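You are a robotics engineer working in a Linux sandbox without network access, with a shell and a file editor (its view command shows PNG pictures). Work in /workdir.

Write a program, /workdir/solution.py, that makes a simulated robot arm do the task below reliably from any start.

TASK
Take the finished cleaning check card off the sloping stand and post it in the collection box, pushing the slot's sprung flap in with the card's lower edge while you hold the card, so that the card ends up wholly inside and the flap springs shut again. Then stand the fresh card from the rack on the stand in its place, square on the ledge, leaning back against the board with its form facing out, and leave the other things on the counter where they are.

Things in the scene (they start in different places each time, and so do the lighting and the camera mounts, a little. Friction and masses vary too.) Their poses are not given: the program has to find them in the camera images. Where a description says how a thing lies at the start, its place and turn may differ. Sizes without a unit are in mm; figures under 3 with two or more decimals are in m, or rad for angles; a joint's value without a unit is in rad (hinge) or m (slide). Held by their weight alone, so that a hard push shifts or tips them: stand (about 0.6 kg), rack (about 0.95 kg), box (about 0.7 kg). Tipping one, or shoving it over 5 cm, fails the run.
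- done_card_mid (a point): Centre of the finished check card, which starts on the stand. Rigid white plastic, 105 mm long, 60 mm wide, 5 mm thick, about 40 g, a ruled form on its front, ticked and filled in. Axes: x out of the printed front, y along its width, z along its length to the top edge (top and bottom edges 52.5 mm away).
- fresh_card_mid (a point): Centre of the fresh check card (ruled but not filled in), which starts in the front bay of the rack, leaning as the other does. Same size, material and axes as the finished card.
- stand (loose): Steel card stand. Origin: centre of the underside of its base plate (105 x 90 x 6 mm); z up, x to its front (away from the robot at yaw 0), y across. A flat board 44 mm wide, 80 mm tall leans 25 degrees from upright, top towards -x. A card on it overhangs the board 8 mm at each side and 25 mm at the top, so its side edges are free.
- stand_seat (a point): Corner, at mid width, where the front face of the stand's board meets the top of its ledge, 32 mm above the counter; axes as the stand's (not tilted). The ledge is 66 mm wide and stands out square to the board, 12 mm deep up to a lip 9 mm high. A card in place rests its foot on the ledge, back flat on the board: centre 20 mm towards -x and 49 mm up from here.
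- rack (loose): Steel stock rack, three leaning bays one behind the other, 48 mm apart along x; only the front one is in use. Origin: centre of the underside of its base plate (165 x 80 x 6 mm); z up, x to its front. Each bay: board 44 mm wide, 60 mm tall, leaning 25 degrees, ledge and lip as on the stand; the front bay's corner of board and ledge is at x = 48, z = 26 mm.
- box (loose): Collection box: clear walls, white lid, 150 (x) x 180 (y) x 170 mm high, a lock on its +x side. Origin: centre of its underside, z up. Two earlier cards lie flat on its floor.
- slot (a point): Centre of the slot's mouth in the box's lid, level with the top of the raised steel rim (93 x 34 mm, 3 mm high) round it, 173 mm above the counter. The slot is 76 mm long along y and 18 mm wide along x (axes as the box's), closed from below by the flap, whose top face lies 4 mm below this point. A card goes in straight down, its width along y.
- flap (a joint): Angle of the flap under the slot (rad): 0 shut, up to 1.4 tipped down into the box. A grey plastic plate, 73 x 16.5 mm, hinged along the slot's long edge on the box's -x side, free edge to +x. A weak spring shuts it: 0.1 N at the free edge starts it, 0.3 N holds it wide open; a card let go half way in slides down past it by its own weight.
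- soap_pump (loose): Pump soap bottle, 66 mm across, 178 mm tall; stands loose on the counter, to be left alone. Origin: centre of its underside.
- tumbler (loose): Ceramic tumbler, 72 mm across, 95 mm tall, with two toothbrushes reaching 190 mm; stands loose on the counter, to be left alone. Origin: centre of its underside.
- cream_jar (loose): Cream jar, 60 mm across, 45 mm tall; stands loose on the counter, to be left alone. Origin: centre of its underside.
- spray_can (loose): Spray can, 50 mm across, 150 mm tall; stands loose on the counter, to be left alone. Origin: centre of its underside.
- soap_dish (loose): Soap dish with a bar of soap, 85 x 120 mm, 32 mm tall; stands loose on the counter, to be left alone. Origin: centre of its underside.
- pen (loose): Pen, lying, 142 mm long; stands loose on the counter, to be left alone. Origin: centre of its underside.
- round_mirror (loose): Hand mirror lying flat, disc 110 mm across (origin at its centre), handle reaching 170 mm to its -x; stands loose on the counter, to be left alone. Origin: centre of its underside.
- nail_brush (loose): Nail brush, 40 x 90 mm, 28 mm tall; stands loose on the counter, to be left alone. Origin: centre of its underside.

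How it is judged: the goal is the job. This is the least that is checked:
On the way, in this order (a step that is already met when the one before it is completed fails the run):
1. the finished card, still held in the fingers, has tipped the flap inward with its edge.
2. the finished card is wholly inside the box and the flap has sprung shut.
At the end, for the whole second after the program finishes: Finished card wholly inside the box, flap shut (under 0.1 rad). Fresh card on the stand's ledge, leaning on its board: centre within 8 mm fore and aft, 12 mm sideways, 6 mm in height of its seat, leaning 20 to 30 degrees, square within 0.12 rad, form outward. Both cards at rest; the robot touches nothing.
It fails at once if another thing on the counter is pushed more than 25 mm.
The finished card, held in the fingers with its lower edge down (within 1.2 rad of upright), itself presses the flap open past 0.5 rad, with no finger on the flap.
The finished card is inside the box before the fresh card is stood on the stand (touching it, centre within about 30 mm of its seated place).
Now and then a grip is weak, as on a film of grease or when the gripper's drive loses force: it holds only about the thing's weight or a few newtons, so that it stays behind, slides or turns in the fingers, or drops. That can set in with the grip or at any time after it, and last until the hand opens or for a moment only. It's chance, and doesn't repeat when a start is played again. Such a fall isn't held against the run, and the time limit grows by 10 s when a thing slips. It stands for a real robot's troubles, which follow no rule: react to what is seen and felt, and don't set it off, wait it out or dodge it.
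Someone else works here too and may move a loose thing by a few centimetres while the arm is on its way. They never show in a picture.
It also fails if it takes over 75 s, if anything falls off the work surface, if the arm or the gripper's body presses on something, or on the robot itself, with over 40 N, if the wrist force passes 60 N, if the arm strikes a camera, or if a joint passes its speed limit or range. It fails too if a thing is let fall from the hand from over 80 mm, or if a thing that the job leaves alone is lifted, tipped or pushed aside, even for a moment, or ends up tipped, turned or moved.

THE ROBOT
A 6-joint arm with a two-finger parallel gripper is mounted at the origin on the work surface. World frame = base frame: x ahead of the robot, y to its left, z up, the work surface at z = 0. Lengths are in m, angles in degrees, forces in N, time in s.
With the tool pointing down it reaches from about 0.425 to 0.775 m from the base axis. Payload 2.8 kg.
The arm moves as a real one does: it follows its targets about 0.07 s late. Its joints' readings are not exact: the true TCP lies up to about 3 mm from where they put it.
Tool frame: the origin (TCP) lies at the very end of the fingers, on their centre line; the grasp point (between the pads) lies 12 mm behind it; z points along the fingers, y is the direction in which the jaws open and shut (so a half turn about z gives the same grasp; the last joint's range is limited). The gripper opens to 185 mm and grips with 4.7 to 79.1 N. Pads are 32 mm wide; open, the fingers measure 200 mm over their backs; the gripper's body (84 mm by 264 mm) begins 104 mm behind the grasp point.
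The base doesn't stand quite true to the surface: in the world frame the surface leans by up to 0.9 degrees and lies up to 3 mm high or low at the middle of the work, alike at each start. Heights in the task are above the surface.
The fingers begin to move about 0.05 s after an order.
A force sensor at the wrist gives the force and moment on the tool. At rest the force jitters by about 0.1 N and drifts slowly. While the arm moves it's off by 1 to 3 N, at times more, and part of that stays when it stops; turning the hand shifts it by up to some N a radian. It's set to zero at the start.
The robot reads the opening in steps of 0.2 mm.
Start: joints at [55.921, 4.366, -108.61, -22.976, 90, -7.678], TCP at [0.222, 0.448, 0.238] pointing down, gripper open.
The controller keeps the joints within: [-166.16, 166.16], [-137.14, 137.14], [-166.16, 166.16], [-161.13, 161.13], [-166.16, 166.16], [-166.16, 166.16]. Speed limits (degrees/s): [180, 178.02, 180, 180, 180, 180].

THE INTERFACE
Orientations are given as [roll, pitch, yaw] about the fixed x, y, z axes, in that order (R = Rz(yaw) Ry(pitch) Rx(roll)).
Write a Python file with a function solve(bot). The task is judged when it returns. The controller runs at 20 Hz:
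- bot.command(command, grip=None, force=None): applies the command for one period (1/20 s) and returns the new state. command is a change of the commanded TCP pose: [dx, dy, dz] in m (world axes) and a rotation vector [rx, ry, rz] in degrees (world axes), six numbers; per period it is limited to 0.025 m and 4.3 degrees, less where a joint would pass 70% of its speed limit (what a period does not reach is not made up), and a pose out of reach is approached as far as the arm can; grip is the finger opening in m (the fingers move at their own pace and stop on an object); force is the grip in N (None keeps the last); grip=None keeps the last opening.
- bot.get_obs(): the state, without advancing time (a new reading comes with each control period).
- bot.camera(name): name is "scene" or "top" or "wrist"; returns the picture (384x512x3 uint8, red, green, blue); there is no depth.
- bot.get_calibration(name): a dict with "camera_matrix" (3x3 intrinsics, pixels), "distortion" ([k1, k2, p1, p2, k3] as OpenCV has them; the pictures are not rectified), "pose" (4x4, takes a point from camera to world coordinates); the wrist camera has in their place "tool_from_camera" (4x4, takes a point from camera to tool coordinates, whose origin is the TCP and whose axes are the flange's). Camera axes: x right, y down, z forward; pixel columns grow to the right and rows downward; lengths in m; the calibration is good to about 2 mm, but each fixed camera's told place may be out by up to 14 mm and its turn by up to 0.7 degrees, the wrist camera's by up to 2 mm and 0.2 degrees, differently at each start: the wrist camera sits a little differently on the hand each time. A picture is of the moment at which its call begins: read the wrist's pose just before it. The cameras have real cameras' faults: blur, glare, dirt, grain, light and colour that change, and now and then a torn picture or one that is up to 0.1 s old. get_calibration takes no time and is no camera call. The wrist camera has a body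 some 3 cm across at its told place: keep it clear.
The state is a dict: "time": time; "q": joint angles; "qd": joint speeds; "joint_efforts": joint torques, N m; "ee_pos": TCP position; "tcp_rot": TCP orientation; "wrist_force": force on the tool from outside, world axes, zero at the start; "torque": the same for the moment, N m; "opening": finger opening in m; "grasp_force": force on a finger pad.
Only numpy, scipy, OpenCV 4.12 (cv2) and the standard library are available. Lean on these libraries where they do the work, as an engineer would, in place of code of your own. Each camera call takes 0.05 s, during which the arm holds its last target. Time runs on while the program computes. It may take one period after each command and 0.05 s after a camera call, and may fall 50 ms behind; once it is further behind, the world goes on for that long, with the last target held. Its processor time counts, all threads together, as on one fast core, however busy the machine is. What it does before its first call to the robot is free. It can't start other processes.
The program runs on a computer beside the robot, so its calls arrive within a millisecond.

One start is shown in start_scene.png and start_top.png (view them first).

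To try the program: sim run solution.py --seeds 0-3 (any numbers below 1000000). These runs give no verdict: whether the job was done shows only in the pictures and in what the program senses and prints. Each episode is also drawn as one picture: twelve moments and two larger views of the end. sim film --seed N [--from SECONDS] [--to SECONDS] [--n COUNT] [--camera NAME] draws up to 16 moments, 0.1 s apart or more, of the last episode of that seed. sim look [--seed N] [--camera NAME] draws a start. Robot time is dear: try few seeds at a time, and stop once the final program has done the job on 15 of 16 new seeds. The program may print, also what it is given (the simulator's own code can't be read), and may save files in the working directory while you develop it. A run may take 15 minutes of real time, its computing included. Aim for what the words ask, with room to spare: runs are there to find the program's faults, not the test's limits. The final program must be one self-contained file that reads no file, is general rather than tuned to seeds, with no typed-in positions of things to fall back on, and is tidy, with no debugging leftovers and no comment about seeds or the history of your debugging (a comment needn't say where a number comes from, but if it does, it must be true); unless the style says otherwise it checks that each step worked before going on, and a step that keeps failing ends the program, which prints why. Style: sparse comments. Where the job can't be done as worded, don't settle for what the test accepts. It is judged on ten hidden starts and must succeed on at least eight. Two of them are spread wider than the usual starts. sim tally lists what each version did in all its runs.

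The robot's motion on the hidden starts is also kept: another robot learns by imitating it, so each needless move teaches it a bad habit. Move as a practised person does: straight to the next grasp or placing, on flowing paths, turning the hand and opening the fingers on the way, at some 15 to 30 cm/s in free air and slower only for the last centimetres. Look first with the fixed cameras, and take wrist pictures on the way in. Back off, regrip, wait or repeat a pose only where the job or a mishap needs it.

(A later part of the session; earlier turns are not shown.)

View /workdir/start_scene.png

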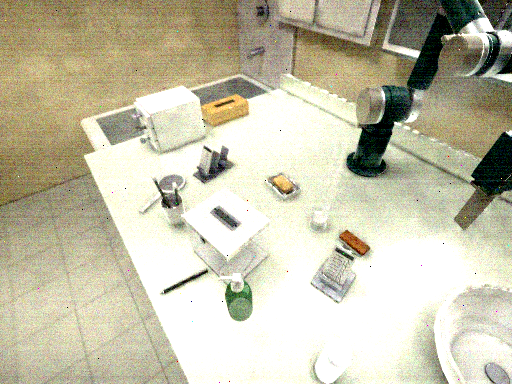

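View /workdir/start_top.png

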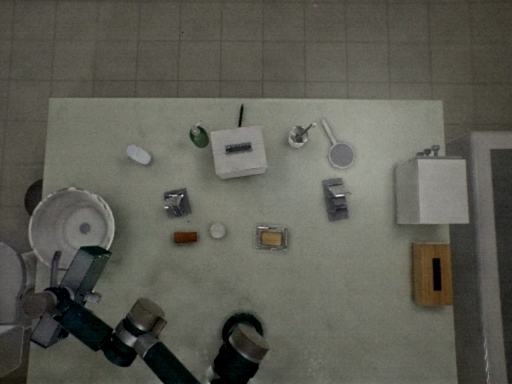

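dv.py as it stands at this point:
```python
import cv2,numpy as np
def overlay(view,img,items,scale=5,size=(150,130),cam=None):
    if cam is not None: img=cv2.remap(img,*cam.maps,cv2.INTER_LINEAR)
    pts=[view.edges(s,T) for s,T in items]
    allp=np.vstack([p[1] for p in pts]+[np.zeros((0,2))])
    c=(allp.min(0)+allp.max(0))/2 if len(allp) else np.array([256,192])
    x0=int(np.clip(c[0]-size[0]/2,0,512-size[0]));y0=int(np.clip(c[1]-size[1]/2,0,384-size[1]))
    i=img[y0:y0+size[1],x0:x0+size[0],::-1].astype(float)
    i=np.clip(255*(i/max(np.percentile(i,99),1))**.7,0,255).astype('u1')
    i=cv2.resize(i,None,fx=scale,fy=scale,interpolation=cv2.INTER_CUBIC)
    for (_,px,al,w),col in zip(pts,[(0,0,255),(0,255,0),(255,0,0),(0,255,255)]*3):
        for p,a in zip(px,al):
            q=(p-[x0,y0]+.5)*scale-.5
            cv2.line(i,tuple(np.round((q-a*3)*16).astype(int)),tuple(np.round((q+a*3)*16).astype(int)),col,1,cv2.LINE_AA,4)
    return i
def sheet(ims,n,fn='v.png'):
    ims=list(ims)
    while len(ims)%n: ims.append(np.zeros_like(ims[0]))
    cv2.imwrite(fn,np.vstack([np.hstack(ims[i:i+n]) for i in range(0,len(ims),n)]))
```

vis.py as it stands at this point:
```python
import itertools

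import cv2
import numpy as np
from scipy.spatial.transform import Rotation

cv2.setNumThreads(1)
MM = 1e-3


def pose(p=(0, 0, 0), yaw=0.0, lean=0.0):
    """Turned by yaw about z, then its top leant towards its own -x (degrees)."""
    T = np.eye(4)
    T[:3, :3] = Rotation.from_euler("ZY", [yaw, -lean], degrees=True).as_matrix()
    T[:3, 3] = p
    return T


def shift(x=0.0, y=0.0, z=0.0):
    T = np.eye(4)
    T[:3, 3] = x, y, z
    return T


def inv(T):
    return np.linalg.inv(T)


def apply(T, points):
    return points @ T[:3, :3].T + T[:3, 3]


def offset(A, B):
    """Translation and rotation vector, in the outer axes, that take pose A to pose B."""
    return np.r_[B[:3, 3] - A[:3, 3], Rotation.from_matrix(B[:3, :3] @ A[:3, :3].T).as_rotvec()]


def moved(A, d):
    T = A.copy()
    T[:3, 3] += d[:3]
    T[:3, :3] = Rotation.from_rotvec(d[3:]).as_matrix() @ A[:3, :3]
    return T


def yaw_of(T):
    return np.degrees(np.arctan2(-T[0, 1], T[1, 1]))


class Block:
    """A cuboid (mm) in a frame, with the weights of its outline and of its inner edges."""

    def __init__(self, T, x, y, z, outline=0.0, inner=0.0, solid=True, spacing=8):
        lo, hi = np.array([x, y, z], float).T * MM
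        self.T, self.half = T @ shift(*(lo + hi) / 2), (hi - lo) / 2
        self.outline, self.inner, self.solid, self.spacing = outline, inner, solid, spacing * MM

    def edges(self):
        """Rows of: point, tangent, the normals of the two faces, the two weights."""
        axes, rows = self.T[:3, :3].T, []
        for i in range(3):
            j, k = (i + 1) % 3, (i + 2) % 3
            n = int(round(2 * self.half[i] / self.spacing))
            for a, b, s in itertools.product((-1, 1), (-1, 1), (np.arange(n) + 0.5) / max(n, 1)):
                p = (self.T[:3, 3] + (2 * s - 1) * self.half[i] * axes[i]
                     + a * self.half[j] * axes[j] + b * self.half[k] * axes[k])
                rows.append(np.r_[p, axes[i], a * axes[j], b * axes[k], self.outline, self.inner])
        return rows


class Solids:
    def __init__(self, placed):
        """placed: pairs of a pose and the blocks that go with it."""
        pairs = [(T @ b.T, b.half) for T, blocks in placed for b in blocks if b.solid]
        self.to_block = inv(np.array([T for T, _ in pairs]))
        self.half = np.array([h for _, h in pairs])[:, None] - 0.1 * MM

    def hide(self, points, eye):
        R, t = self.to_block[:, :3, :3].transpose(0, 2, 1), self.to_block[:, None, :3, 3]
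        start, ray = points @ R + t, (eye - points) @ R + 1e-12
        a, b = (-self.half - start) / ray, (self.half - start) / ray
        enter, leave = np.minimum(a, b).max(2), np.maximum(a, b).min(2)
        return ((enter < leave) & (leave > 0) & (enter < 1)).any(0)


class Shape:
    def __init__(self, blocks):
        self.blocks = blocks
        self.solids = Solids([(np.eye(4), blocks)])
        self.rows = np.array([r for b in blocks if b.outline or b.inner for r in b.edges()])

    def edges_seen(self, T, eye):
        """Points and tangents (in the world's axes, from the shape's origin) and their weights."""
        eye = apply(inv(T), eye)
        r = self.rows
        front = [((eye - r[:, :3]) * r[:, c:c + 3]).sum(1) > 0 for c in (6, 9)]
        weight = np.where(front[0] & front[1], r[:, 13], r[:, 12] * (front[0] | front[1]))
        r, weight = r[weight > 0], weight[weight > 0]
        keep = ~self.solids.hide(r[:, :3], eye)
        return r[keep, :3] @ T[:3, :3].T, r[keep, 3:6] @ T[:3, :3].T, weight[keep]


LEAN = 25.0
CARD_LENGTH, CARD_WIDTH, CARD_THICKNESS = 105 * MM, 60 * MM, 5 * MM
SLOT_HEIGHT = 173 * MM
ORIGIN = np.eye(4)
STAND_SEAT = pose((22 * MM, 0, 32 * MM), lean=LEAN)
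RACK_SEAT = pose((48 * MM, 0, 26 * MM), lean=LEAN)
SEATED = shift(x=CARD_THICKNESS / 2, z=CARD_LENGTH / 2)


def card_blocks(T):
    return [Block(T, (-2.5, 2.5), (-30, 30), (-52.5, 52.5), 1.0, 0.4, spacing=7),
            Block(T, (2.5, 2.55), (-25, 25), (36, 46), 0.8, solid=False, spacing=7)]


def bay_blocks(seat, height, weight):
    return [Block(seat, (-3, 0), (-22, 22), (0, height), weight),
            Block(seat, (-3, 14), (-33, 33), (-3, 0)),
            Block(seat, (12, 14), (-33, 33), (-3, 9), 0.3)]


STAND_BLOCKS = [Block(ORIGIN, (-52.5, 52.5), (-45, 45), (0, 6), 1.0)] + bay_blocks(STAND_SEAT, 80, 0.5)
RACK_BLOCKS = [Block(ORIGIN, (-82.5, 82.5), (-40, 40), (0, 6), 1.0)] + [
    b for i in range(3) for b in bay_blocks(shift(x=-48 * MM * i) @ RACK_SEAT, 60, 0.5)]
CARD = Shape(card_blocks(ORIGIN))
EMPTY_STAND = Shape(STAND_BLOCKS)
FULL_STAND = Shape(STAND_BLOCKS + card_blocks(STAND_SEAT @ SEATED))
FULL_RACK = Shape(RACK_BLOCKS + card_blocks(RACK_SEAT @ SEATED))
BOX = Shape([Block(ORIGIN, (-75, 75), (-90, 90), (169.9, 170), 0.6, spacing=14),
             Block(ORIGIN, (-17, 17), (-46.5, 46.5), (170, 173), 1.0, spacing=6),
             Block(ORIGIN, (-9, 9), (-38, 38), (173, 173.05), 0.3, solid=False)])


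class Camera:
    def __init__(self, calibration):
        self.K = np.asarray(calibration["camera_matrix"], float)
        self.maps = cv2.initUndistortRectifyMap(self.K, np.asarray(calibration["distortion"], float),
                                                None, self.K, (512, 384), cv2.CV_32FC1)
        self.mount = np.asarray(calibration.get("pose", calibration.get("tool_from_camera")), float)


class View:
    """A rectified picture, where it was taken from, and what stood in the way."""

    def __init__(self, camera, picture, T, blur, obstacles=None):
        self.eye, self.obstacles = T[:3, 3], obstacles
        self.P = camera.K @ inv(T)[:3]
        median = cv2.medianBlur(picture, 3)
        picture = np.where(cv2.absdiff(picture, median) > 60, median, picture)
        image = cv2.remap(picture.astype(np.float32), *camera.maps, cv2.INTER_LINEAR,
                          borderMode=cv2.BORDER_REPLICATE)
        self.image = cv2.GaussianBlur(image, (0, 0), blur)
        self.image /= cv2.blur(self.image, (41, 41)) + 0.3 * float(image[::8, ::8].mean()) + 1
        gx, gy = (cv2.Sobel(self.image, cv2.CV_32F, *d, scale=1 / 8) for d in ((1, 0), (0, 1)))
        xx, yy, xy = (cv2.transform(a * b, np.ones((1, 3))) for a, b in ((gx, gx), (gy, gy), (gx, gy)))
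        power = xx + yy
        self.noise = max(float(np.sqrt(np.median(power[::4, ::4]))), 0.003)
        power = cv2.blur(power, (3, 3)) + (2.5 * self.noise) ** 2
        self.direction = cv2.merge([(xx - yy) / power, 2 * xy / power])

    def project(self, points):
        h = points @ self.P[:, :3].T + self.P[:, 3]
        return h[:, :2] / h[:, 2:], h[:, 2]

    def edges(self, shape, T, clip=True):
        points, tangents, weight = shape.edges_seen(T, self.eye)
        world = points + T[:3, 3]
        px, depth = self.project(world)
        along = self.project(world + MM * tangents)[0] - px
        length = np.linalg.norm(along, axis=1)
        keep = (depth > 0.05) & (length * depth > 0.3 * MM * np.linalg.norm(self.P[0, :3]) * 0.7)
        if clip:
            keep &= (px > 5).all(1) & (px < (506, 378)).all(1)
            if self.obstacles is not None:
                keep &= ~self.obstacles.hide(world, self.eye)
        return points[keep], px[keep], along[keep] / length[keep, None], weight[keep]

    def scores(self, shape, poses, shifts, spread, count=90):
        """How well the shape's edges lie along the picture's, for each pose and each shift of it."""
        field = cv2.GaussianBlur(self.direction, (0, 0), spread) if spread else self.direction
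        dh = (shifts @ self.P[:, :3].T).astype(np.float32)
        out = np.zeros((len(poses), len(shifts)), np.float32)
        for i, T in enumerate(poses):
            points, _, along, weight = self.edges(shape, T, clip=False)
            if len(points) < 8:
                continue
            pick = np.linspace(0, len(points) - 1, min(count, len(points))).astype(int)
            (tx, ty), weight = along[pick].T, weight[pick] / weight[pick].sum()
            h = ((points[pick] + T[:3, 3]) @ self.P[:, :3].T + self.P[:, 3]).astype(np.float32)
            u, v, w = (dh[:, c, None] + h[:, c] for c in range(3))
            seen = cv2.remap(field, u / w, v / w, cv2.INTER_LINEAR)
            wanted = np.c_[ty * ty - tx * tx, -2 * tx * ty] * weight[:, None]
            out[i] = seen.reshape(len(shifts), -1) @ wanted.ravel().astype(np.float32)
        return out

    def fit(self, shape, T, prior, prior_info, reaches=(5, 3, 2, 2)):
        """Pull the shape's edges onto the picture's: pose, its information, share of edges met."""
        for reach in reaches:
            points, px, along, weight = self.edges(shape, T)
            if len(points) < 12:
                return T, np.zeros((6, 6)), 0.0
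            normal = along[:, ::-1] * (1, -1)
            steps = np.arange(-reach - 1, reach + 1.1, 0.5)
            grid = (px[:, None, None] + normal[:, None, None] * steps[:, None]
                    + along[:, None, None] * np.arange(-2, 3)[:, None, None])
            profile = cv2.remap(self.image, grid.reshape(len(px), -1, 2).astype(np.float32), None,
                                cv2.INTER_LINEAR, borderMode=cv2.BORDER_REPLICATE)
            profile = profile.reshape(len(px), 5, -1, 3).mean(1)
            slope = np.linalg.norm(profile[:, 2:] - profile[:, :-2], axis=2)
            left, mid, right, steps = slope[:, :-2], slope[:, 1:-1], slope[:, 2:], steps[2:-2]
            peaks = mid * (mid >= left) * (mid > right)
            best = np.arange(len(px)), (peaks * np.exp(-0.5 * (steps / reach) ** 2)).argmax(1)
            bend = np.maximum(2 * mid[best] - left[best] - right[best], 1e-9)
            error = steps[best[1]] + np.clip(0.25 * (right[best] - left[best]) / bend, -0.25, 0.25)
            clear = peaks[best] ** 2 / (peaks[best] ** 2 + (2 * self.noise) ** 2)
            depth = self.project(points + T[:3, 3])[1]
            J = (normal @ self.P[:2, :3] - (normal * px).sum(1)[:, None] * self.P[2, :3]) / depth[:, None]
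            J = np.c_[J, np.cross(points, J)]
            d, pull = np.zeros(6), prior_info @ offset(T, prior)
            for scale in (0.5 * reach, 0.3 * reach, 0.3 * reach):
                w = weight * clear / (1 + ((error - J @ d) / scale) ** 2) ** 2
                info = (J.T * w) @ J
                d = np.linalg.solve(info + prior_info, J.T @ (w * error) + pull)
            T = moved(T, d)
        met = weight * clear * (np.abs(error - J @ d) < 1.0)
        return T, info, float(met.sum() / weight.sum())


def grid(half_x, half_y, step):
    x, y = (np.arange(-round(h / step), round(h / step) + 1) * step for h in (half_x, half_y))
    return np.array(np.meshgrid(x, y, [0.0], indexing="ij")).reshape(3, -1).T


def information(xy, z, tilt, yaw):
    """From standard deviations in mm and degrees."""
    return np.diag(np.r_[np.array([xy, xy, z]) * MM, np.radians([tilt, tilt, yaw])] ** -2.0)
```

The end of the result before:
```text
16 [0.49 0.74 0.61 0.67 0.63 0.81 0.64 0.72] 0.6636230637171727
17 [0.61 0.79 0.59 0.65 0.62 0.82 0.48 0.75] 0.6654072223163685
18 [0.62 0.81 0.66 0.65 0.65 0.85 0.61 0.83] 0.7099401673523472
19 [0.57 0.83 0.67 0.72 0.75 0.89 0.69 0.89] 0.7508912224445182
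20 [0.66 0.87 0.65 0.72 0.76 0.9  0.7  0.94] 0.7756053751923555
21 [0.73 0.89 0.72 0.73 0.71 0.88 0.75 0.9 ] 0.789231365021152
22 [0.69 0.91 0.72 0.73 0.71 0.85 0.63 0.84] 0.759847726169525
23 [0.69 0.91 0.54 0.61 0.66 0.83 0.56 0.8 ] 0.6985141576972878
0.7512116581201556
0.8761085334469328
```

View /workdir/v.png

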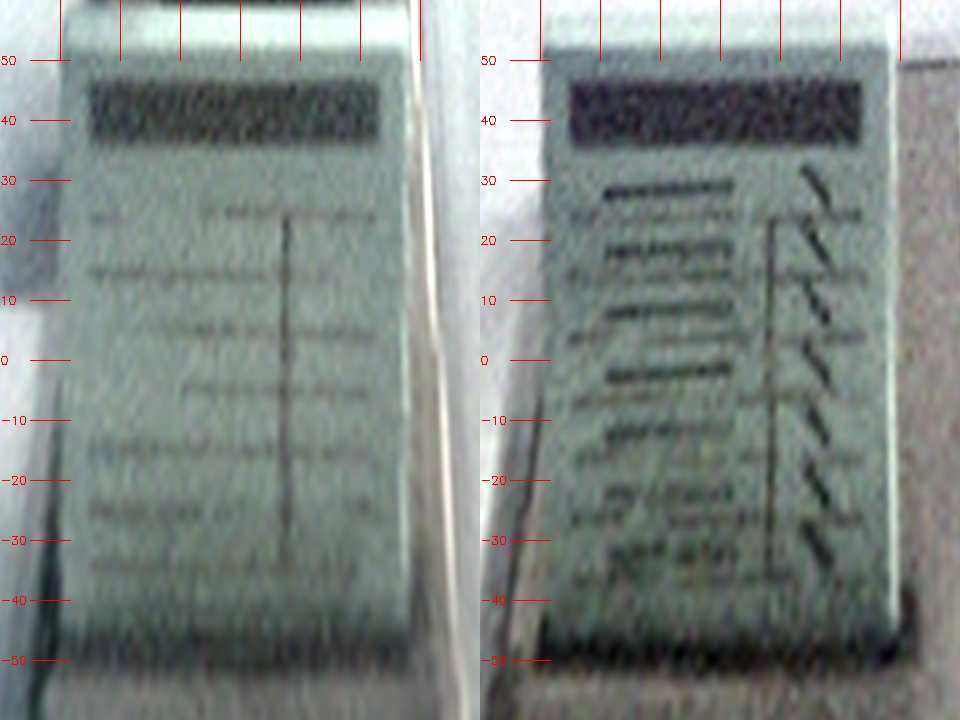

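```bash
cd /workdir; sed -i 's/pose((22 \* MM/pose((20 * MM/; s/(-25, 25), (36, 46)/(-24.5, 24.5), (36, 46)/' vis.py; cat >> vis.py <<'E'


from scipy import ndimage
YAWS = np.arange(-40, 41, 8)
CELL, TILE = 6 * MM, 31
AREA_CORNER, AREA_TILES = np.array([0.27, -0.555, 0.0]), (3, 6)


def score_map(view, shape):
    """Scores over the counter within the arm's reach, by yaw, x and y."""
    half = TILE // 2 * CELL
    shifts = grid(half, half, CELL)
    def tile(i, j):
        centre = AREA_CORNER + (half + i * TILE * CELL, half + j * TILE * CELL, 0)
        return view.scores(shape, [pose(centre, y) for y in YAWS], shifts, 0.6, 70).reshape(-1, TILE, TILE)
    return np.block([[tile(i, j) for j in range(AREA_TILES[1])] for i in range(AREA_TILES[0])])
E
cat > t3.py <<'E'
from vis import *; from dv import *; import pickle,time,sys
np.set_printoptions(precision=2,suppress=True,linewidth=200)
ims=[];M={}
for s in range(22):
    d=pickle.load(open(f'data/start_{s}.pkl','rb'));t=time.process_time();line=''
    for n in ('top','scene'):
        cam=Camera(d[n+'_cal']);v=View(cam,np.mean(d[n][:2],0).astype('u1'),cam.mount,.7)
        for nm,sh in (('box',BOX),('stand',FULL_STAND),('rack',FULL_RACK)):
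            S=score_map(v,sh);M[s,n,nm]=S
            k,i,j=np.unravel_index(S.argmax(),S.shape);p=AREA_CORNER[:2]+np.array([i,j])*CELL
            S2=S.max(0);S2[max(i-10,0):i+11,max(j-10,0):j+11]=0
            line+='| %s %4.0f %4.0f %3d %.2f/%.2f'%(nm[0],*(p*1e3),YAWS[k],S.max(),S2.max())
    print('%2d'%s,line,'%.2f'%(time.process_time()-t))
pickle.dump(M,open('data/maps.pkl','wb'))
E
OPENBLAS_NUM_THREADS=1 python3 t3.py
```

```text
 0 | b  528   21 -16 0.74/0.43| s  510  231 -16 0.49/0.43| r  486  237 -16 0.47/0.36| b  510    9 -16 0.64/0.35| s  456 -351   8 0.53/0.42| r  468  231 -16 0.42/0.39 1.42
 1 | b  630    9  16 0.72/0.38| s  408 -279   0 0.70/0.43| r  372  339   0 0.50/0.40| b  648    3  16 0.71/0.42| s  438 -285  -8 0.61/0.51| r  396  321   0 0.63/0.47 1.48
 2 | b  540  -21  -8 0.70/0.39| s  408 -201  -8 0.49/0.48| r  426  399  -8 0.55/0.30| b  534   -3  -8 0.77/0.39| s  444  399  -8 0.57/0.32| r  420  405 -16 0.48/0.24 1.40
 3 | b  456   45   0 0.77/0.45| s  564  297   0 0.55/0.55| r  540  297   0 0.64/0.32| b  462   63   0 0.78/0.39| s  618 -303  -8 0.67/0.57| r  546  309   0 0.57/0.38 1.32
 4 | b  558   93 -16 0.75/0.48| s  504 -207  -8 0.62/0.50| r  474  357   0 0.58/0.34| b  558   87  -8 0.69/0.40| s  510 -219  -8 0.69/0.54| r  474  357   0 0.50/0.45 1.33
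 5 | b  624   63  -8 0.76/0.40| s  414  315 -16 0.58/0.47| r  420 -213  -8 0.58/0.40| b  630   57  -8 0.58/0.31| s  414  315 -16 0.49/0.45| r  438 -219  -8 0.52/0.31 1.33
 6 | b  564   69   0 0.70/0.41| s  582  237   0 0.53/0.34| r  558  237  -8 0.41/0.33| b  582   75   0 0.44/0.38| s  612 -375   8 0.51/0.45| r  582 -387   8 0.65/0.28 1.40
 7 | b  678  -33  -8 0.86/0.43| s  492 -321   8 0.56/0.51| r  432  297   0 0.54/0.35| b  672  -21  -8 0.85/0.36| s  486 -309   8 0.65/0.63| r  432  315  -8 0.65/0.44 1.48
 8 | b  504  -15   8 0.67/0.40| s  558  177  -8 0.52/0.47| r  498 -405  -8 0.51/0.33| b  516   -3   8 0.67/0.40| s  570  183  -8 0.57/0.44| r  510 -393  -8 0.62/0.40 1.35
 9 | b  558   39   8 0.60/0.34| s  552 -279 -16 0.53/0.47| r  528 -273 -16 0.49/0.27| b  540   39   8 0.86/0.37| s  564  363   8 0.46/0.42| r  522 -261 -16 0.51/0.32 1.35
10 | b  552  -27  -8 0.78/0.42| s  612 -267   8 0.63/0.51| r  612  243  -8 0.65/0.35| b  558  -15  -8 0.85/0.35| s  618 -255   8 0.75/0.61| r  588 -261   8 0.50/0.49 1.52
11 | b  510   81 -16 0.58/0.45| s  594 -189   0 0.59/0.39| r  570 -189   0 0.62/0.31| b  528   81 -16 0.70/0.39| s  504  417  -8 0.59/0.45| r  588 -189   0 0.59/0.31 1.42
12 | b  522    3  -8 0.75/0.38| s  546 -207 -16 0.59/0.42| r  498  321   0 0.46/0.30| b  528    3  -8 0.76/0.48| s  558 -207  -8 0.55/0.47| r  504  315   0 0.52/0.40 1.41
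13 | b  558   81  -8 0.72/0.42| s  438  423   8 0.47/0.37| r  420  417   8 0.45/0.25| b  540   81  -8 0.86/0.36| s  432  417   8 0.51/0.48| r  402  411   8 0.60/0.34 1.40
14 | b  678  -87   8 0.86/0.38| s  522  327   8 0.58/0.48| r  516 -255  -8 0.61/0.39| b  684  -87   8 0.65/0.33| s  528  327   8 0.41/0.23| r  498  315   8 0.26/0.19 1.33
15 | b  504   15 -16 0.76/0.47| s  480 -297  16 0.55/0.43| r  450 -303   8 0.60/0.30| b  510   21 -16 0.72/0.40| s  462  207   0 0.58/0.55| r  462 -285   8 0.60/0.49 1.85
16 | b  522   21  -8 0.70/0.47| s  486 -213   8 0.63/0.50| r  522  303   8 0.47/0.42| b  546   51  -8 0.71/0.39| s  510 -171   8 0.48/0.41| r  546  327   8 0.43/0.38 1.91
17 | b  552    9   0 0.75/0.47| s  450  333   0 0.64/0.53| r  504 -291   0 0.45/0.44| b  576    3   0 0.69/0.39| s  564 -291   0 0.59/0.52| r  534 -297   0 0.66/0.37 1.95
18 | b  582   21 -16 0.68/0.46| s  582  369   0 0.57/0.54| r  540 -255   8 0.58/0.35| b  588   33 -16 0.73/0.40| s  576 -231   0 0.57/0.50| r  546 -243   8 0.62/0.32 1.90
19 | b  444   75  -8 0.73/0.40| s  582 -135   0 0.67/0.54| r  546 -135   0 0.63/0.37| b  432   69 -16 0.70/0.39| s  516  429   0 0.51/0.50| r  540 -141   0 0.62/0.32 1.91
20 | b  456  -15   0 0.73/0.42| s  522 -399  -8 0.53/0.48| r  492 -393  -8 0.50/0.30| b  462   -9   0 0.77/0.33| s  462  165  16 0.55/0.54| r  492 -381  -8 0.63/0.36 1.91
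21 | b  564   51  -8 0.73/0.54| s  510  447  -8 0.57/0.56| r  534 -177   8 0.51/0.32| b  552   33 -16 0.63/0.32| s  558 -177   0 0.48/0.43| r  528 -189   8 0.49/0.29 1.94
```

```bash
cd /workdir; python3 - <<'E'
s=open('vis.py').read()
s=s[:s.index('from scipy import ndimage')]
s+='''from scipy import ndimage
YAWS = np.arange(-36, 37, 12)
CELL, TILE = 9 * MM, 31
AREA_CORNER, AREA_TILES = np.array([0.26, -0.555, 0.0]), (2, 4)


def score_map(view, shape):
    """Scores over the part of the counter that the arm can reach, by yaw, x and y."""
    half = TILE // 2 * CELL
    shifts = grid(half, half, CELL)

    def tile(i, j):
        centre = AREA_CORNER + (half + i * TILE * CELL, half + j * TILE * CELL, 0)
        poses = [pose(centre, yaw) for yaw in YAWS]
        return view.scores(shape, poses, shifts, 0.9, 60).reshape(-1, TILE, TILE)

    return np.block([[tile(i, j) for j in range(AREA_TILES[1])] for i in range(AREA_TILES[0])])


def candidates(views, shape, count):
    """The likeliest places for a shape, best first: (score, pose)."""
    maps = [score_map(view, shape) for view in views]
    total = sum(ndimage.maximum_filter(m, (1, 5, 5)) + 0.05 * m for m in maps)
    found = []
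    for _ in range(count):
        k, i, j = np.unravel_index(total.argmax(), total.shape)
        total[:, max(i - 6, 0):i + 7, max(j - 6, 0):j + 7] = -1
        rough = AREA_CORNER + (i * CELL, j * CELL, 0)
        poses, shifts = [pose(rough, YAWS[k] + turn) for turn in range(-8, 9, 4)], grid(0.027, 0.027, 0.003)
        scores = np.array([view.scores(shape, poses, shifts, 0, 140) for view in views])
        turn = scores.max(2).sum(0).argmax()
        best = scores[:, turn].max(1)
        weights = np.maximum(best, 0.01) ** 4
        place = np.average(shifts[scores[:, turn].argmax(1)], 0, weights)
        found.append((best.mean(), shift(*place) @ poses[turn]))
    return sorted(found, key=lambda c: -c[0])


def apart(A, B):
    return np.linalg.norm(A[:2, 3] - B[:2, 3])


def layouts(views):
    box = candidates(views, BOX, 1)[0][1]
    stands, racks = ([c for c in candidates(views, shape, 4) if apart(c[1], box) > 0.11]
                     for shape in (FULL_STAND, FULL_RACK))
    pairs = [(s + r, S, R) for s, S in stands for r, R in racks if apart(S, R) > 0.12]
    return box, sorted(pairs, key=lambda c: -c[0])
'''
open('vis.py','w').write(s)
E
cat > t3.py <<'E'
from vis import *; from dv import *; import pickle,time,sys
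ims=[]
f=lambda T:'%4.0f %4.0f %3.0f'%(*T[:2,3]*1e3,yaw_of(T))
for s in range(22):
    d=pickle.load(open(f'data/start_{s}.pkl','rb'));t=time.process_time();V=[]
    for n in ('top','scene'):
        cam=Camera(d[n+'_cal']);V.append(View(cam,np.mean(d[n][:2],0).astype('u1'),cam.mount,.7))
    box,P=layouts(V)
    print('%2d'%s,f(box),*['| %.2f %s, %s'%(a,f(S),f(R)) for a,S,R in P[:2]],'%.2f'%(time.process_time()-t))
    ims.append(overlay(V[0],d['top'][0],[(BOX,box),(FULL_STAND,P[0][1]),(FULL_RACK,P[0][2])],1.6,(280,150),Camera(d['top_cal'])))
sheet(ims,4)
E
OPENBLAS_NUM_THREADS=1 python3 t3.py
```

View /workdir/v.png

```text
 0  521   16 -16 | 1.16  455 -351   4,  478  232 -16 | 0.95  507  225 -16,  430 -350   4 0.71
 1  640    3  12 | 1.47  413 -282  -4,  389  325  -0 | 1.12  413 -282  -4,  353  321   4 0.69
 2  535   -9 -12 | 0.93  407 -201  -8,  423  401 -12 | 0.67  407 -201  -8,  387  404  -8 0.68
 3  459   55  -0 | 1.47  614 -313  -8,  541  299  -0 | 1.08  769 -385 -40,  541  299  -0 0.68
 4  558   89 -12 | 1.46  506 -214  -8,  475  354  -0 | 1.11  505  354  -0,  477 -215  -8 0.67
 5  628   59  -8 | 1.22  413  317 -12,  427 -215  -8 | 0.92  460 -216  -8,  387  321 -12 0.55
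 6  564   67  -4 | 1.23  588  237  -4,  579 -391   8 | 0.93  588  237  -4,  644 -389   8 0.43
 7  676  -27  -8 | 1.41  488 -314   8,  433  306  -4 | 1.11  461  305  -8,  459 -316   8 0.45
 8  508   -7   8 | 1.32  565  180  -4,  504 -399  -8 | 0.98  565  180  -4,  447 -389 -12 0.44
 9  546   38   8 | 1.14  575  363  12,  526 -268 -12 | 0.87  575  363  12,  563 -276 -16 0.45
10  557  -18 -12 | 1.40  616 -258   8,  613  246  -8 | 1.10  642  246  -4,  589 -260   8 0.49
11  520   79 -12 | 1.22  501  418  -8,  580 -187  -0 | 1.01  744 -416 -40,  580 -187  -0 0.48
12  528    3  -8 | 1.27  551 -207 -12,  497  319  -0 | 1.02  551 -207 -12,  453  310   4 0.45
13  544   80  -8 | 1.06  493 -168 -20,  403  413   8 | 0.91  439  419   8,  461 -168 -16 0.69
14  679  -87  12 | 1.02  522  329   8,  515 -255  -8 | 0.77  522  329   8,  566 -267 -12 0.67
15  506   17 -12 | 1.30  458  204  -4,  455 -295  12 | 1.12  318 -131 -12,  455 -295  12 0.55
16  530   32  -4 | 1.26  487 -203   8,  532  316   4 | 1.08  559  318   4,  464 -201   8 0.47
17  564    5  -4 | 1.39  454  330   4,  531 -294   4 | 1.13  551 -289  -0,  428  329   4 0.47
18  584   29 -12 | 1.41  580  369   4,  540 -251   8 | 1.06  571 -239   4,  552  366  -0 0.50
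19  442   71 -12 | 1.38  524  434  -0,  545 -136  -0 | 1.01  574 -135  -4,  501  436  -0 0.49
20  460  -12  -0 | 1.30  459  163  12,  493 -385  -8 | 1.01  521 -390  -8,  428  153  16 0.49
21  559   46 -12 | 1.21  506  446 -12,  533 -178   4 | 0.99  760 -348 -40,  533 -178   4 0.45
```

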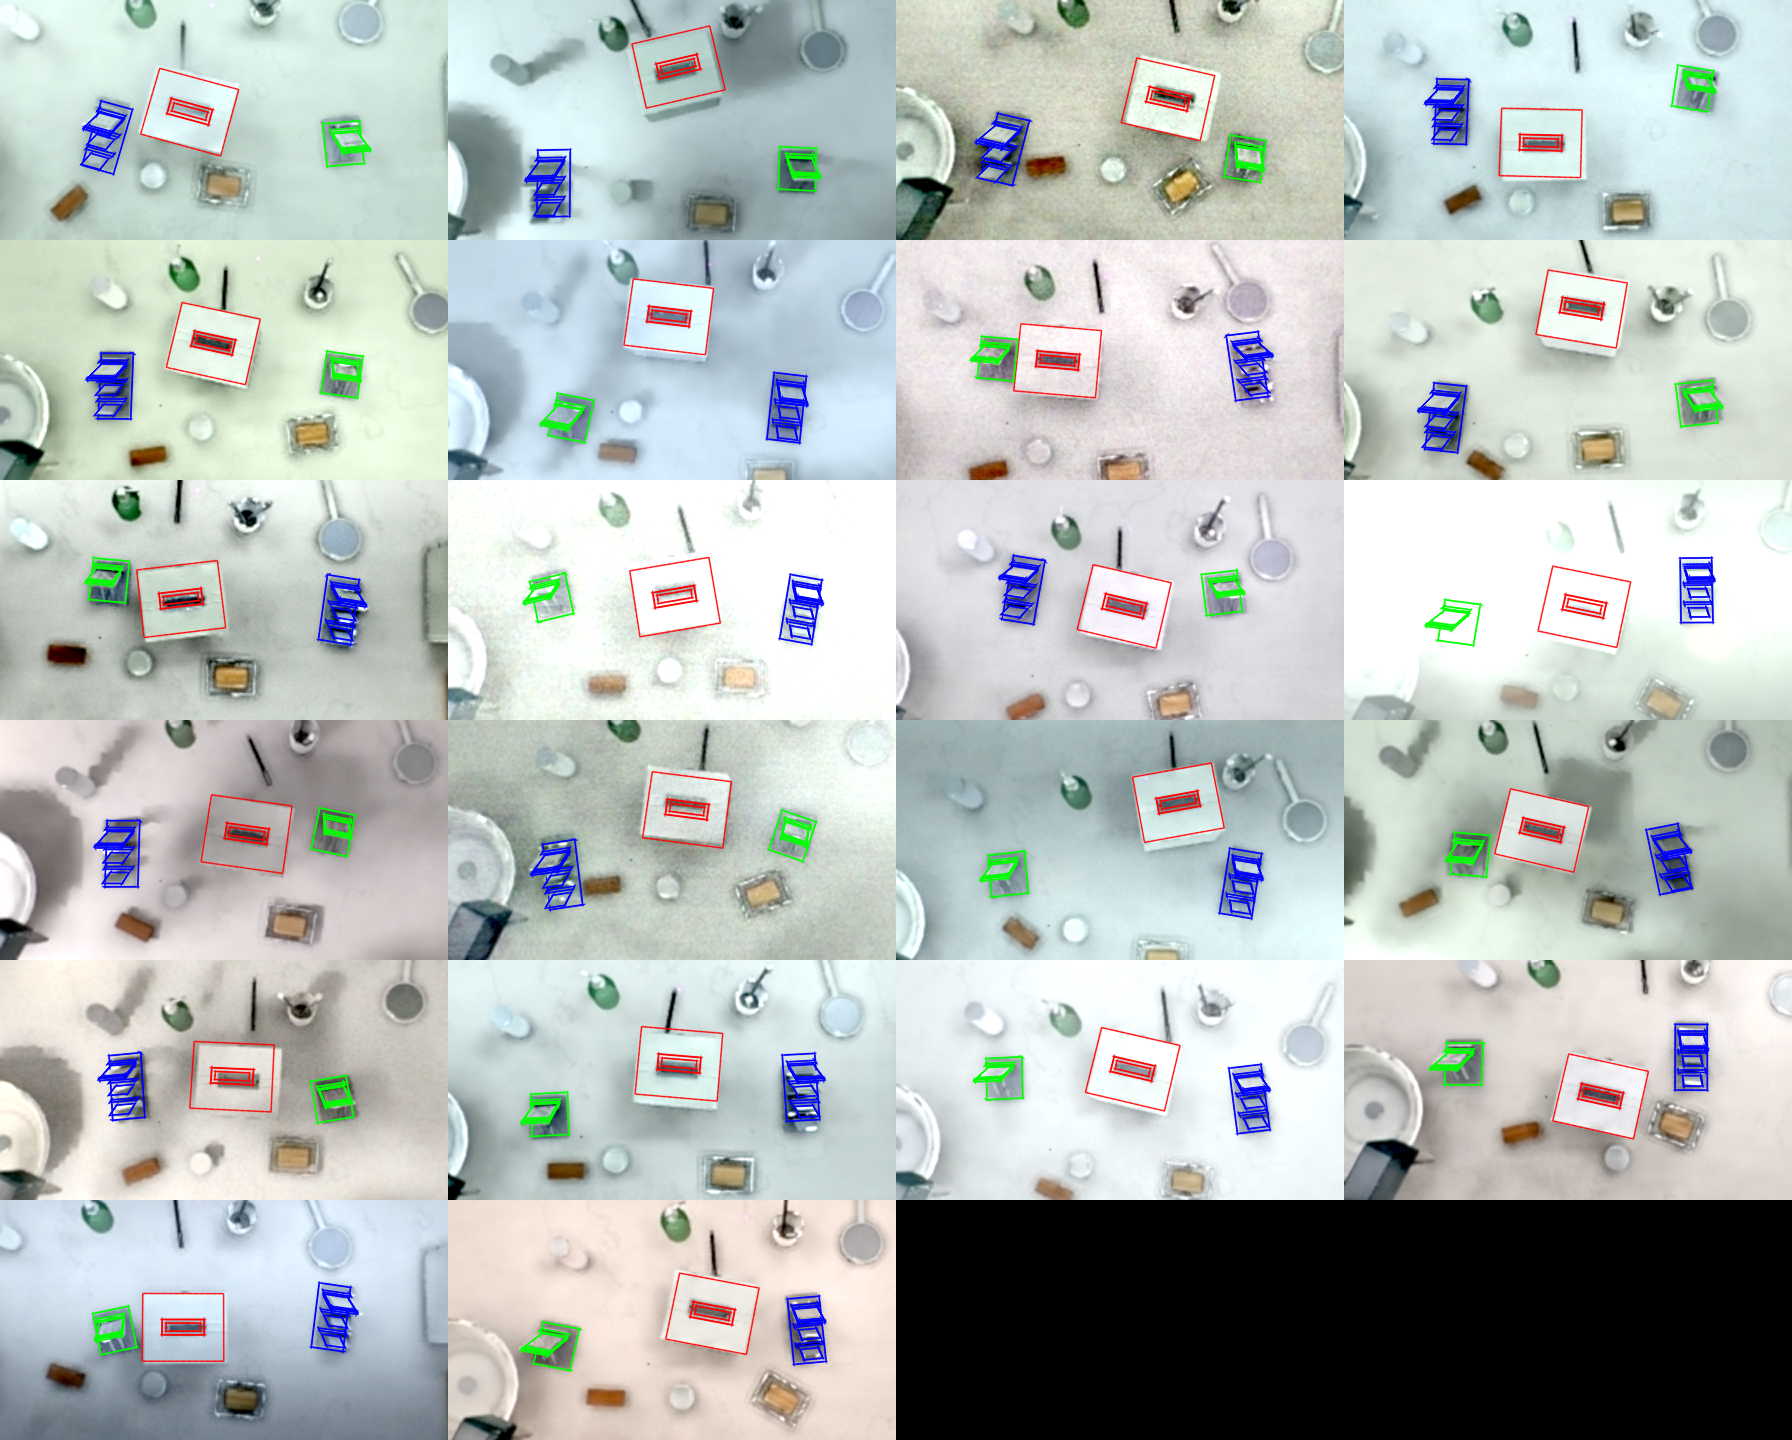

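```bash
cd /workdir; cat > arm.py <<'E'
from vis import *
DT = 0.05
DOWN = np.diag([1.0, -1.0, -1.0, 1.0])
SHOULDER, SIDE, UPPER_ARM, FOREARM, WRIST, HAND = 0.26358, 0.06682, 0.36394, 0.2775, 0.21233, 0.27965


def joints(T):
    """Joint angles (degrees) for tool poses, elbow up; a pose too far off gets a straight elbow."""
    T = np.reshape(T, (-1, 4, 4))
    x, y, z = (T[:, :3, 3] - HAND * T[:, :3, 2]).T
    out = np.sqrt(np.maximum(x * x + y * y - SIDE ** 2, 1e-9))
    q1 = np.arctan2(y, x) - np.arctan2(SIDE, out)
    wrist = Rotation.from_euler("z", -q1[:, None]) * Rotation.from_matrix(T[:, :3, :3] @ DOWN[:3, :3])
    pitch, roll, spin = wrist.as_euler("YXZ").T
    r, h = out - WRIST * np.cos(pitch), z - SHOULDER + WRIST * np.sin(pitch)
    bend = np.arccos(np.clip((r * r + h * h - UPPER_ARM ** 2 - FOREARM ** 2) / (2 * UPPER_ARM * FOREARM), -1, 1))
    q2 = np.arctan2(r, h) - np.arctan2(FOREARM * np.sin(bend), UPPER_ARM + FOREARM * np.cos(bend))
    return np.degrees([q1, q2, -bend, pitch + np.pi / 2 - q2 - bend, np.pi / 2 + roll, -spin]).T


def to_vector(T):
    return np.r_[T[:3, 3], Rotation.from_matrix((T @ DOWN)[:3, :3]).as_euler("YXZ")]


def to_pose(vectors):
    vectors = np.asarray(vectors)
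    T = np.broadcast_to(np.eye(4), vectors.shape[:-1] + (4, 4)).copy()
    T[..., :3, :3], T[..., :3, 3] = Rotation.from_euler("YXZ", vectors[..., 3:]).as_matrix(), vectors[..., :3]
    return T @ DOWN


def tool_pose(obs):
    T = shift(*obs["ee_pos"])
    T[:3, :3] = Rotation.from_euler("xyz", obs["tcp_rot"], degrees=True).as_matrix()
    return T
E
python3 -c "
from arm import *;import pickle
L=pickle.load(open('data/ex1.pkl','rb'))['log']
print(np.abs(joints(np.array([tool_pose(o) for o in L]))-[o['q'] for o in L]).max(0))
np.set_printoptions(precision=0,suppress=True)
for p in ((.39,-.2),(.39,.3),(.6,-.3),(.45,.15)):
  for t in (0,10,15,20,25): print(p,t,joints(pose((*p,.11),0,t)@DOWN))
for x in (.45,.68,.72):
  for t in (0,-10,-20): print(x,t,joints(pose((x,0.05,.3),0,t)@DOWN))
"
cat > cap2.py <<'E'
import sys; sys.path.insert(0,'/workdir')
from arm import *
np.set_printoptions(precision=2,suppress=True,linewidth=200)
def solve(bot):
    st={'T':tool_pose(bot.get_obs())}
    def step(T):
        d=offset(st['T'],T);st['T']=T
        return bot.command(np.r_[d[:3],np.degrees(d[3:])],grip=0.06)
    def go(p):
        a,b=to_vector(st['T']),to_vector(pose(p)@DOWN)
        n=int(max(np.linalg.norm(b[:3]-a[:3])/.007,np.abs(b[3:]-a[3:]).max()/.03,8));s=np.linspace(0,1,n+1)[1:]
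        for k in s*s*(3-2*s): o=step(to_pose(a+(b-a)*k))
        return o
    for i,p in enumerate(((.54,.29),(.45,0.0),(.62,-.30),(.28,-.45))):
        go((*p,.21));go((*p,.014))
        for _ in range(8):
            o=step(st['T'])
            if i<2: print('  settle',offset(tool_pose(o),st['T'])[:3]*1e3,o['wrist_force'])
        f0=o['wrist_force']
        for k in range(40):
            o=step(shift(z=-.0007)@st['T'])
            if i==0: print('   ',st['T'][2,3]*1e3,o['ee_pos']*1e3,o['wrist_force']-f0)
            if o['wrist_force'][2]-f0[2]>2.5:break
        print(p,o['ee_pos']*1e3,st['T'][2,3]*1e3,o['wrist_force']-f0)
        for k in range(3):
            o=step(st['T']);print('    hold',o['ee_pos']*1e3,o['wrist_force']-f0)
        go((*p,.21))
E
sim run cap2.py --seeds 1
```

```text
[2.84217094e-14 7.63833441e-14 9.94759830e-14 1.42108547e-13
 5.68434189e-14 7.10542736e-14]
(0.39, -0.2) 0 [[ -36.   11. -136.  -57.   90.  -36.]]
(0.39, -0.2) 10 [[ -40.   13. -147.  -78.   96.  -40.]]
(0.39, -0.2) 15 [[ -42.   17. -152.  -90.  100.  -41.]]
(0.39, -0.2) 20 [[ -45.   23. -157. -105.  104.  -43.]]
(0.39, -0.2) 25 [[ -48.   33. -162. -122.  108.  -45.]]
(0.39, 0.3) 0 [[  30.   17. -126.  -53.   90.   30.]]
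(0.39, 0.3) 10 [[  33.   20. -135.  -74.   85.   32.]]
(0.39, 0.3) 15 [[  35.   23. -140.  -85.   82.   34.]]
(0.39, 0.3) 20 [[  36.   27. -144.  -97.   78.   35.]]
(0.39, 0.3) 25 [[  38.   33. -147. -110.   75.   36.]]
(0.6, -0.3) 0 [[-32.  39. -86. -35.  90. -32.]]
(0.6, -0.3) 10 [[-35.  37. -98. -54.  96. -34.]]
(0.6, -0.3) 15 [[ -36.   38. -104.  -64.   99.  -35.]]
(0.6, -0.3) 20 [[ -37.   39. -108.  -73.  102.  -36.]]
(0.6, -0.3) 25 [[ -39.   41. -112.  -83.  105.  -36.]]
(0.45, 0.15) 0 [[  10.   15. -129.  -54.   90.   10.]]
(0.45, 0.15) 10 [[  12.   19. -141.  -79.   88.   11.]]
(0.45, 0.15) 15 [[  12.   23. -146.  -94.   87.   12.]]
(0.45, 0.15) 20 [[  13.   30. -151. -110.   86.   12.]]
(0.45, 0.15) 25 [[  14.   39. -154. -128.   84.   13.]]
0.45 0 [[  -2.   -6. -106.  -10.   90.   -2.]]
0.45 -10 [[ -2.   2. -91.   7.  90.  -2.]]
0.45 -20 [[ -2.  11. -76.  23.  89.  -2.]]
0.68 0 [[ -1.  31. -58.   1.  90.  -1.]]
0.68 -10 [[ -1.  45. -27.  29.  90.  -1.]]
0.68 -20 [[-1. 57. -0. 53. 90. -1.]]
0.72 0 [[ -1.  39. -43.   7.  90.  -1.]]
0.72 -10 [[-1. 58. -0. 42. 90. -1.]]
0.72 -20 [[-1. 59. -0. 51. 90. -1.]]
seed 1: ran (30.2 s)
  peaks (forces smoothed over 0.04 s; joint_speed as a share of its limit): {'wrist_N': 44.46, 'joint_speed': 0.34}
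  printed:
      settle [-0.19 -0.29 -0.21] [-2.08 -0.02 -0.67]
      settle [-0.35 -0.35 -0.24] [-1.83 -0.1   0.33]
      settle [-0.51 -0.43 -0.38] [-1.76  0.11  0.3 ]
      settle [-0.53 -0.43 -0.39] [-1.9   0.05  0.2 ]
      settle [-0.43 -0.39 -0.32] [-1.92  0.03 -0.06]
      settle [-0.32 -0.35 -0.24] [-1.72 -0.06  0.09]
      settle [-0.23 -0.31 -0.18] [-1.81 -0.12  0.06]
      settle [-0.16 -0.29 -0.12] [-1.82 -0.13 -0.04]
        13.300000000000013 [540.17 290.28  14.13] [-0.13  0.13 -0.06]
        12.600000000000014 [540.41 290.4   14.34] [-0.19  0.23  0.15]
        11.900000000000015 [540.78 290.55  14.66] [-0.17  0.08  0.22]
        11.200000000000015 [541.12 290.68  14.72] [-0.12 -0.09  0.38]
        10.500000000000016 [541.18 290.72  14.16] [0.18 0.1  0.59]
        9.800000000000017 [541.04 290.65  13.18] [0.38 0.18 0.22]
        9.100000000000017 [540.83 290.56  12.04] [ 0.3  -0.05  0.22]
        8.400000000000018 [540.64 290.47  10.93] [ 0.21 -0.3   0.26]
        7.700000000000019 [540.5  290.44   9.93] [ 0.03 -0.16 -0.14]
        7.000000000000019 [540.42 290.39   9.01] [0.24 0.33 0.21]
        6.3000000000000185 [540.39 290.37   8.19] [0.26 0.33 0.32]
        5.600000000000018 [540.37 290.38   7.41] [0.41 0.15 0.32]
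        4.900000000000018 [540.37 290.37   6.67] [-0.01  0.25  0.37]
        4.200000000000018 [540.4  290.25   5.93] [ 0.07 -0.32  0.1 ]
        3.5000000000000178 [540.39 290.25   5.2 ] [-0.08 -0.29  0.29]
        2.8000000000000176 [540.38 290.25   4.48] [-0.1   0.06  0.22]
        2.100000000000018 [540.38 290.25   3.78] [0.14 0.36 0.01]
        1.4000000000000175 [540.37 290.24   3.05] [0.17 0.14 0.49]
        0.7000000000000176 [540.35 290.24   2.33] [0.08 0.28 0.26]
        1.7564075194265172e-14 [540.37 290.24   1.64] [-0.02  0.37 -0.07]
        -0.6999999999999824 [540.44 290.29   1.07] [-7.06 -3.66 11.21]
    (0.54, 0.29) [540.44 290.29   1.07] -0.6999999999999824 [-7.06 -3.66 11.21]
        hold [540.49 290.34   0.94] [-19.95 -10.17  27.63]
        hold [540.49 290.35   0.95] [-18.13  -9.06  25.7 ]
        hold [540.51 290.35   0.97] [-18.04  -8.85  25.1 ]
      settle [ 0.31 -0.18 -0.86] [-1.6   0.12 -0.71]
      settle [ 0.03 -0.15 -0.83] [-1.74 -0.03  0.11]
      settle [-0.15 -0.11 -0.97] [-1.35  0.08  0.2 ]
      settle [-0.16 -0.12 -0.98] [-1.57  0.12  0.16]
      settle [-0.18 -0.19 -0.98] [-1.59  0.12  0.18]
      settle [-0.19 -0.24 -0.98] [-1.5   0.15  0.12]
      settle [-0.18 -0.24 -0.98] [-1.67 -0.02  0.04]
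      settle [-0.19 -0.24 -0.98] [-1.62  0.07  0.01]
    (0.45, 0.0) [450.45   0.21  -2.89] -4.899999999999983 [-21.86  -0.87  34.56]
        hold [450.48   0.22  -2.92] [-24.78  -1.22  42.45]
        hold [450.47   0.22  -2.89] [-21.97  -0.99  37.85]
        hold [450.46   0.22  -2.9 ] [-21.63  -1.28  37.29]
    (0.62, -0.3) [ 620.46 -299.56   -2.88] -4.899999999999983 [-16.53   6.47  22.68]
        hold [ 620.51 -299.57   -2.88] [-18.78   7.31  23.54]
        hold [ 620.49 -299.58   -2.89] [-18.68   7.38  23.79]
        hold [ 620.51 -299.58   -2.88] [-18.69   7.45  23.76]
    (0.28, -0.45) [ 280.18 -449.76   -8.74] -10.49999999999998 [-5.81  7.18 16.22]
        hold [ 280.22 -449.85   -8.83] [-13.11  18.19  37.59]
        hold [ 280.22 -449.85   -8.78] [-10.81  14.52  30.9 ]
        hold [ 280.22 -449.85   -8.78] [-10.79  14.29  30.59]
seed 1 drawn, picture: /workdir/pics/film_24_1.png
1 run
```

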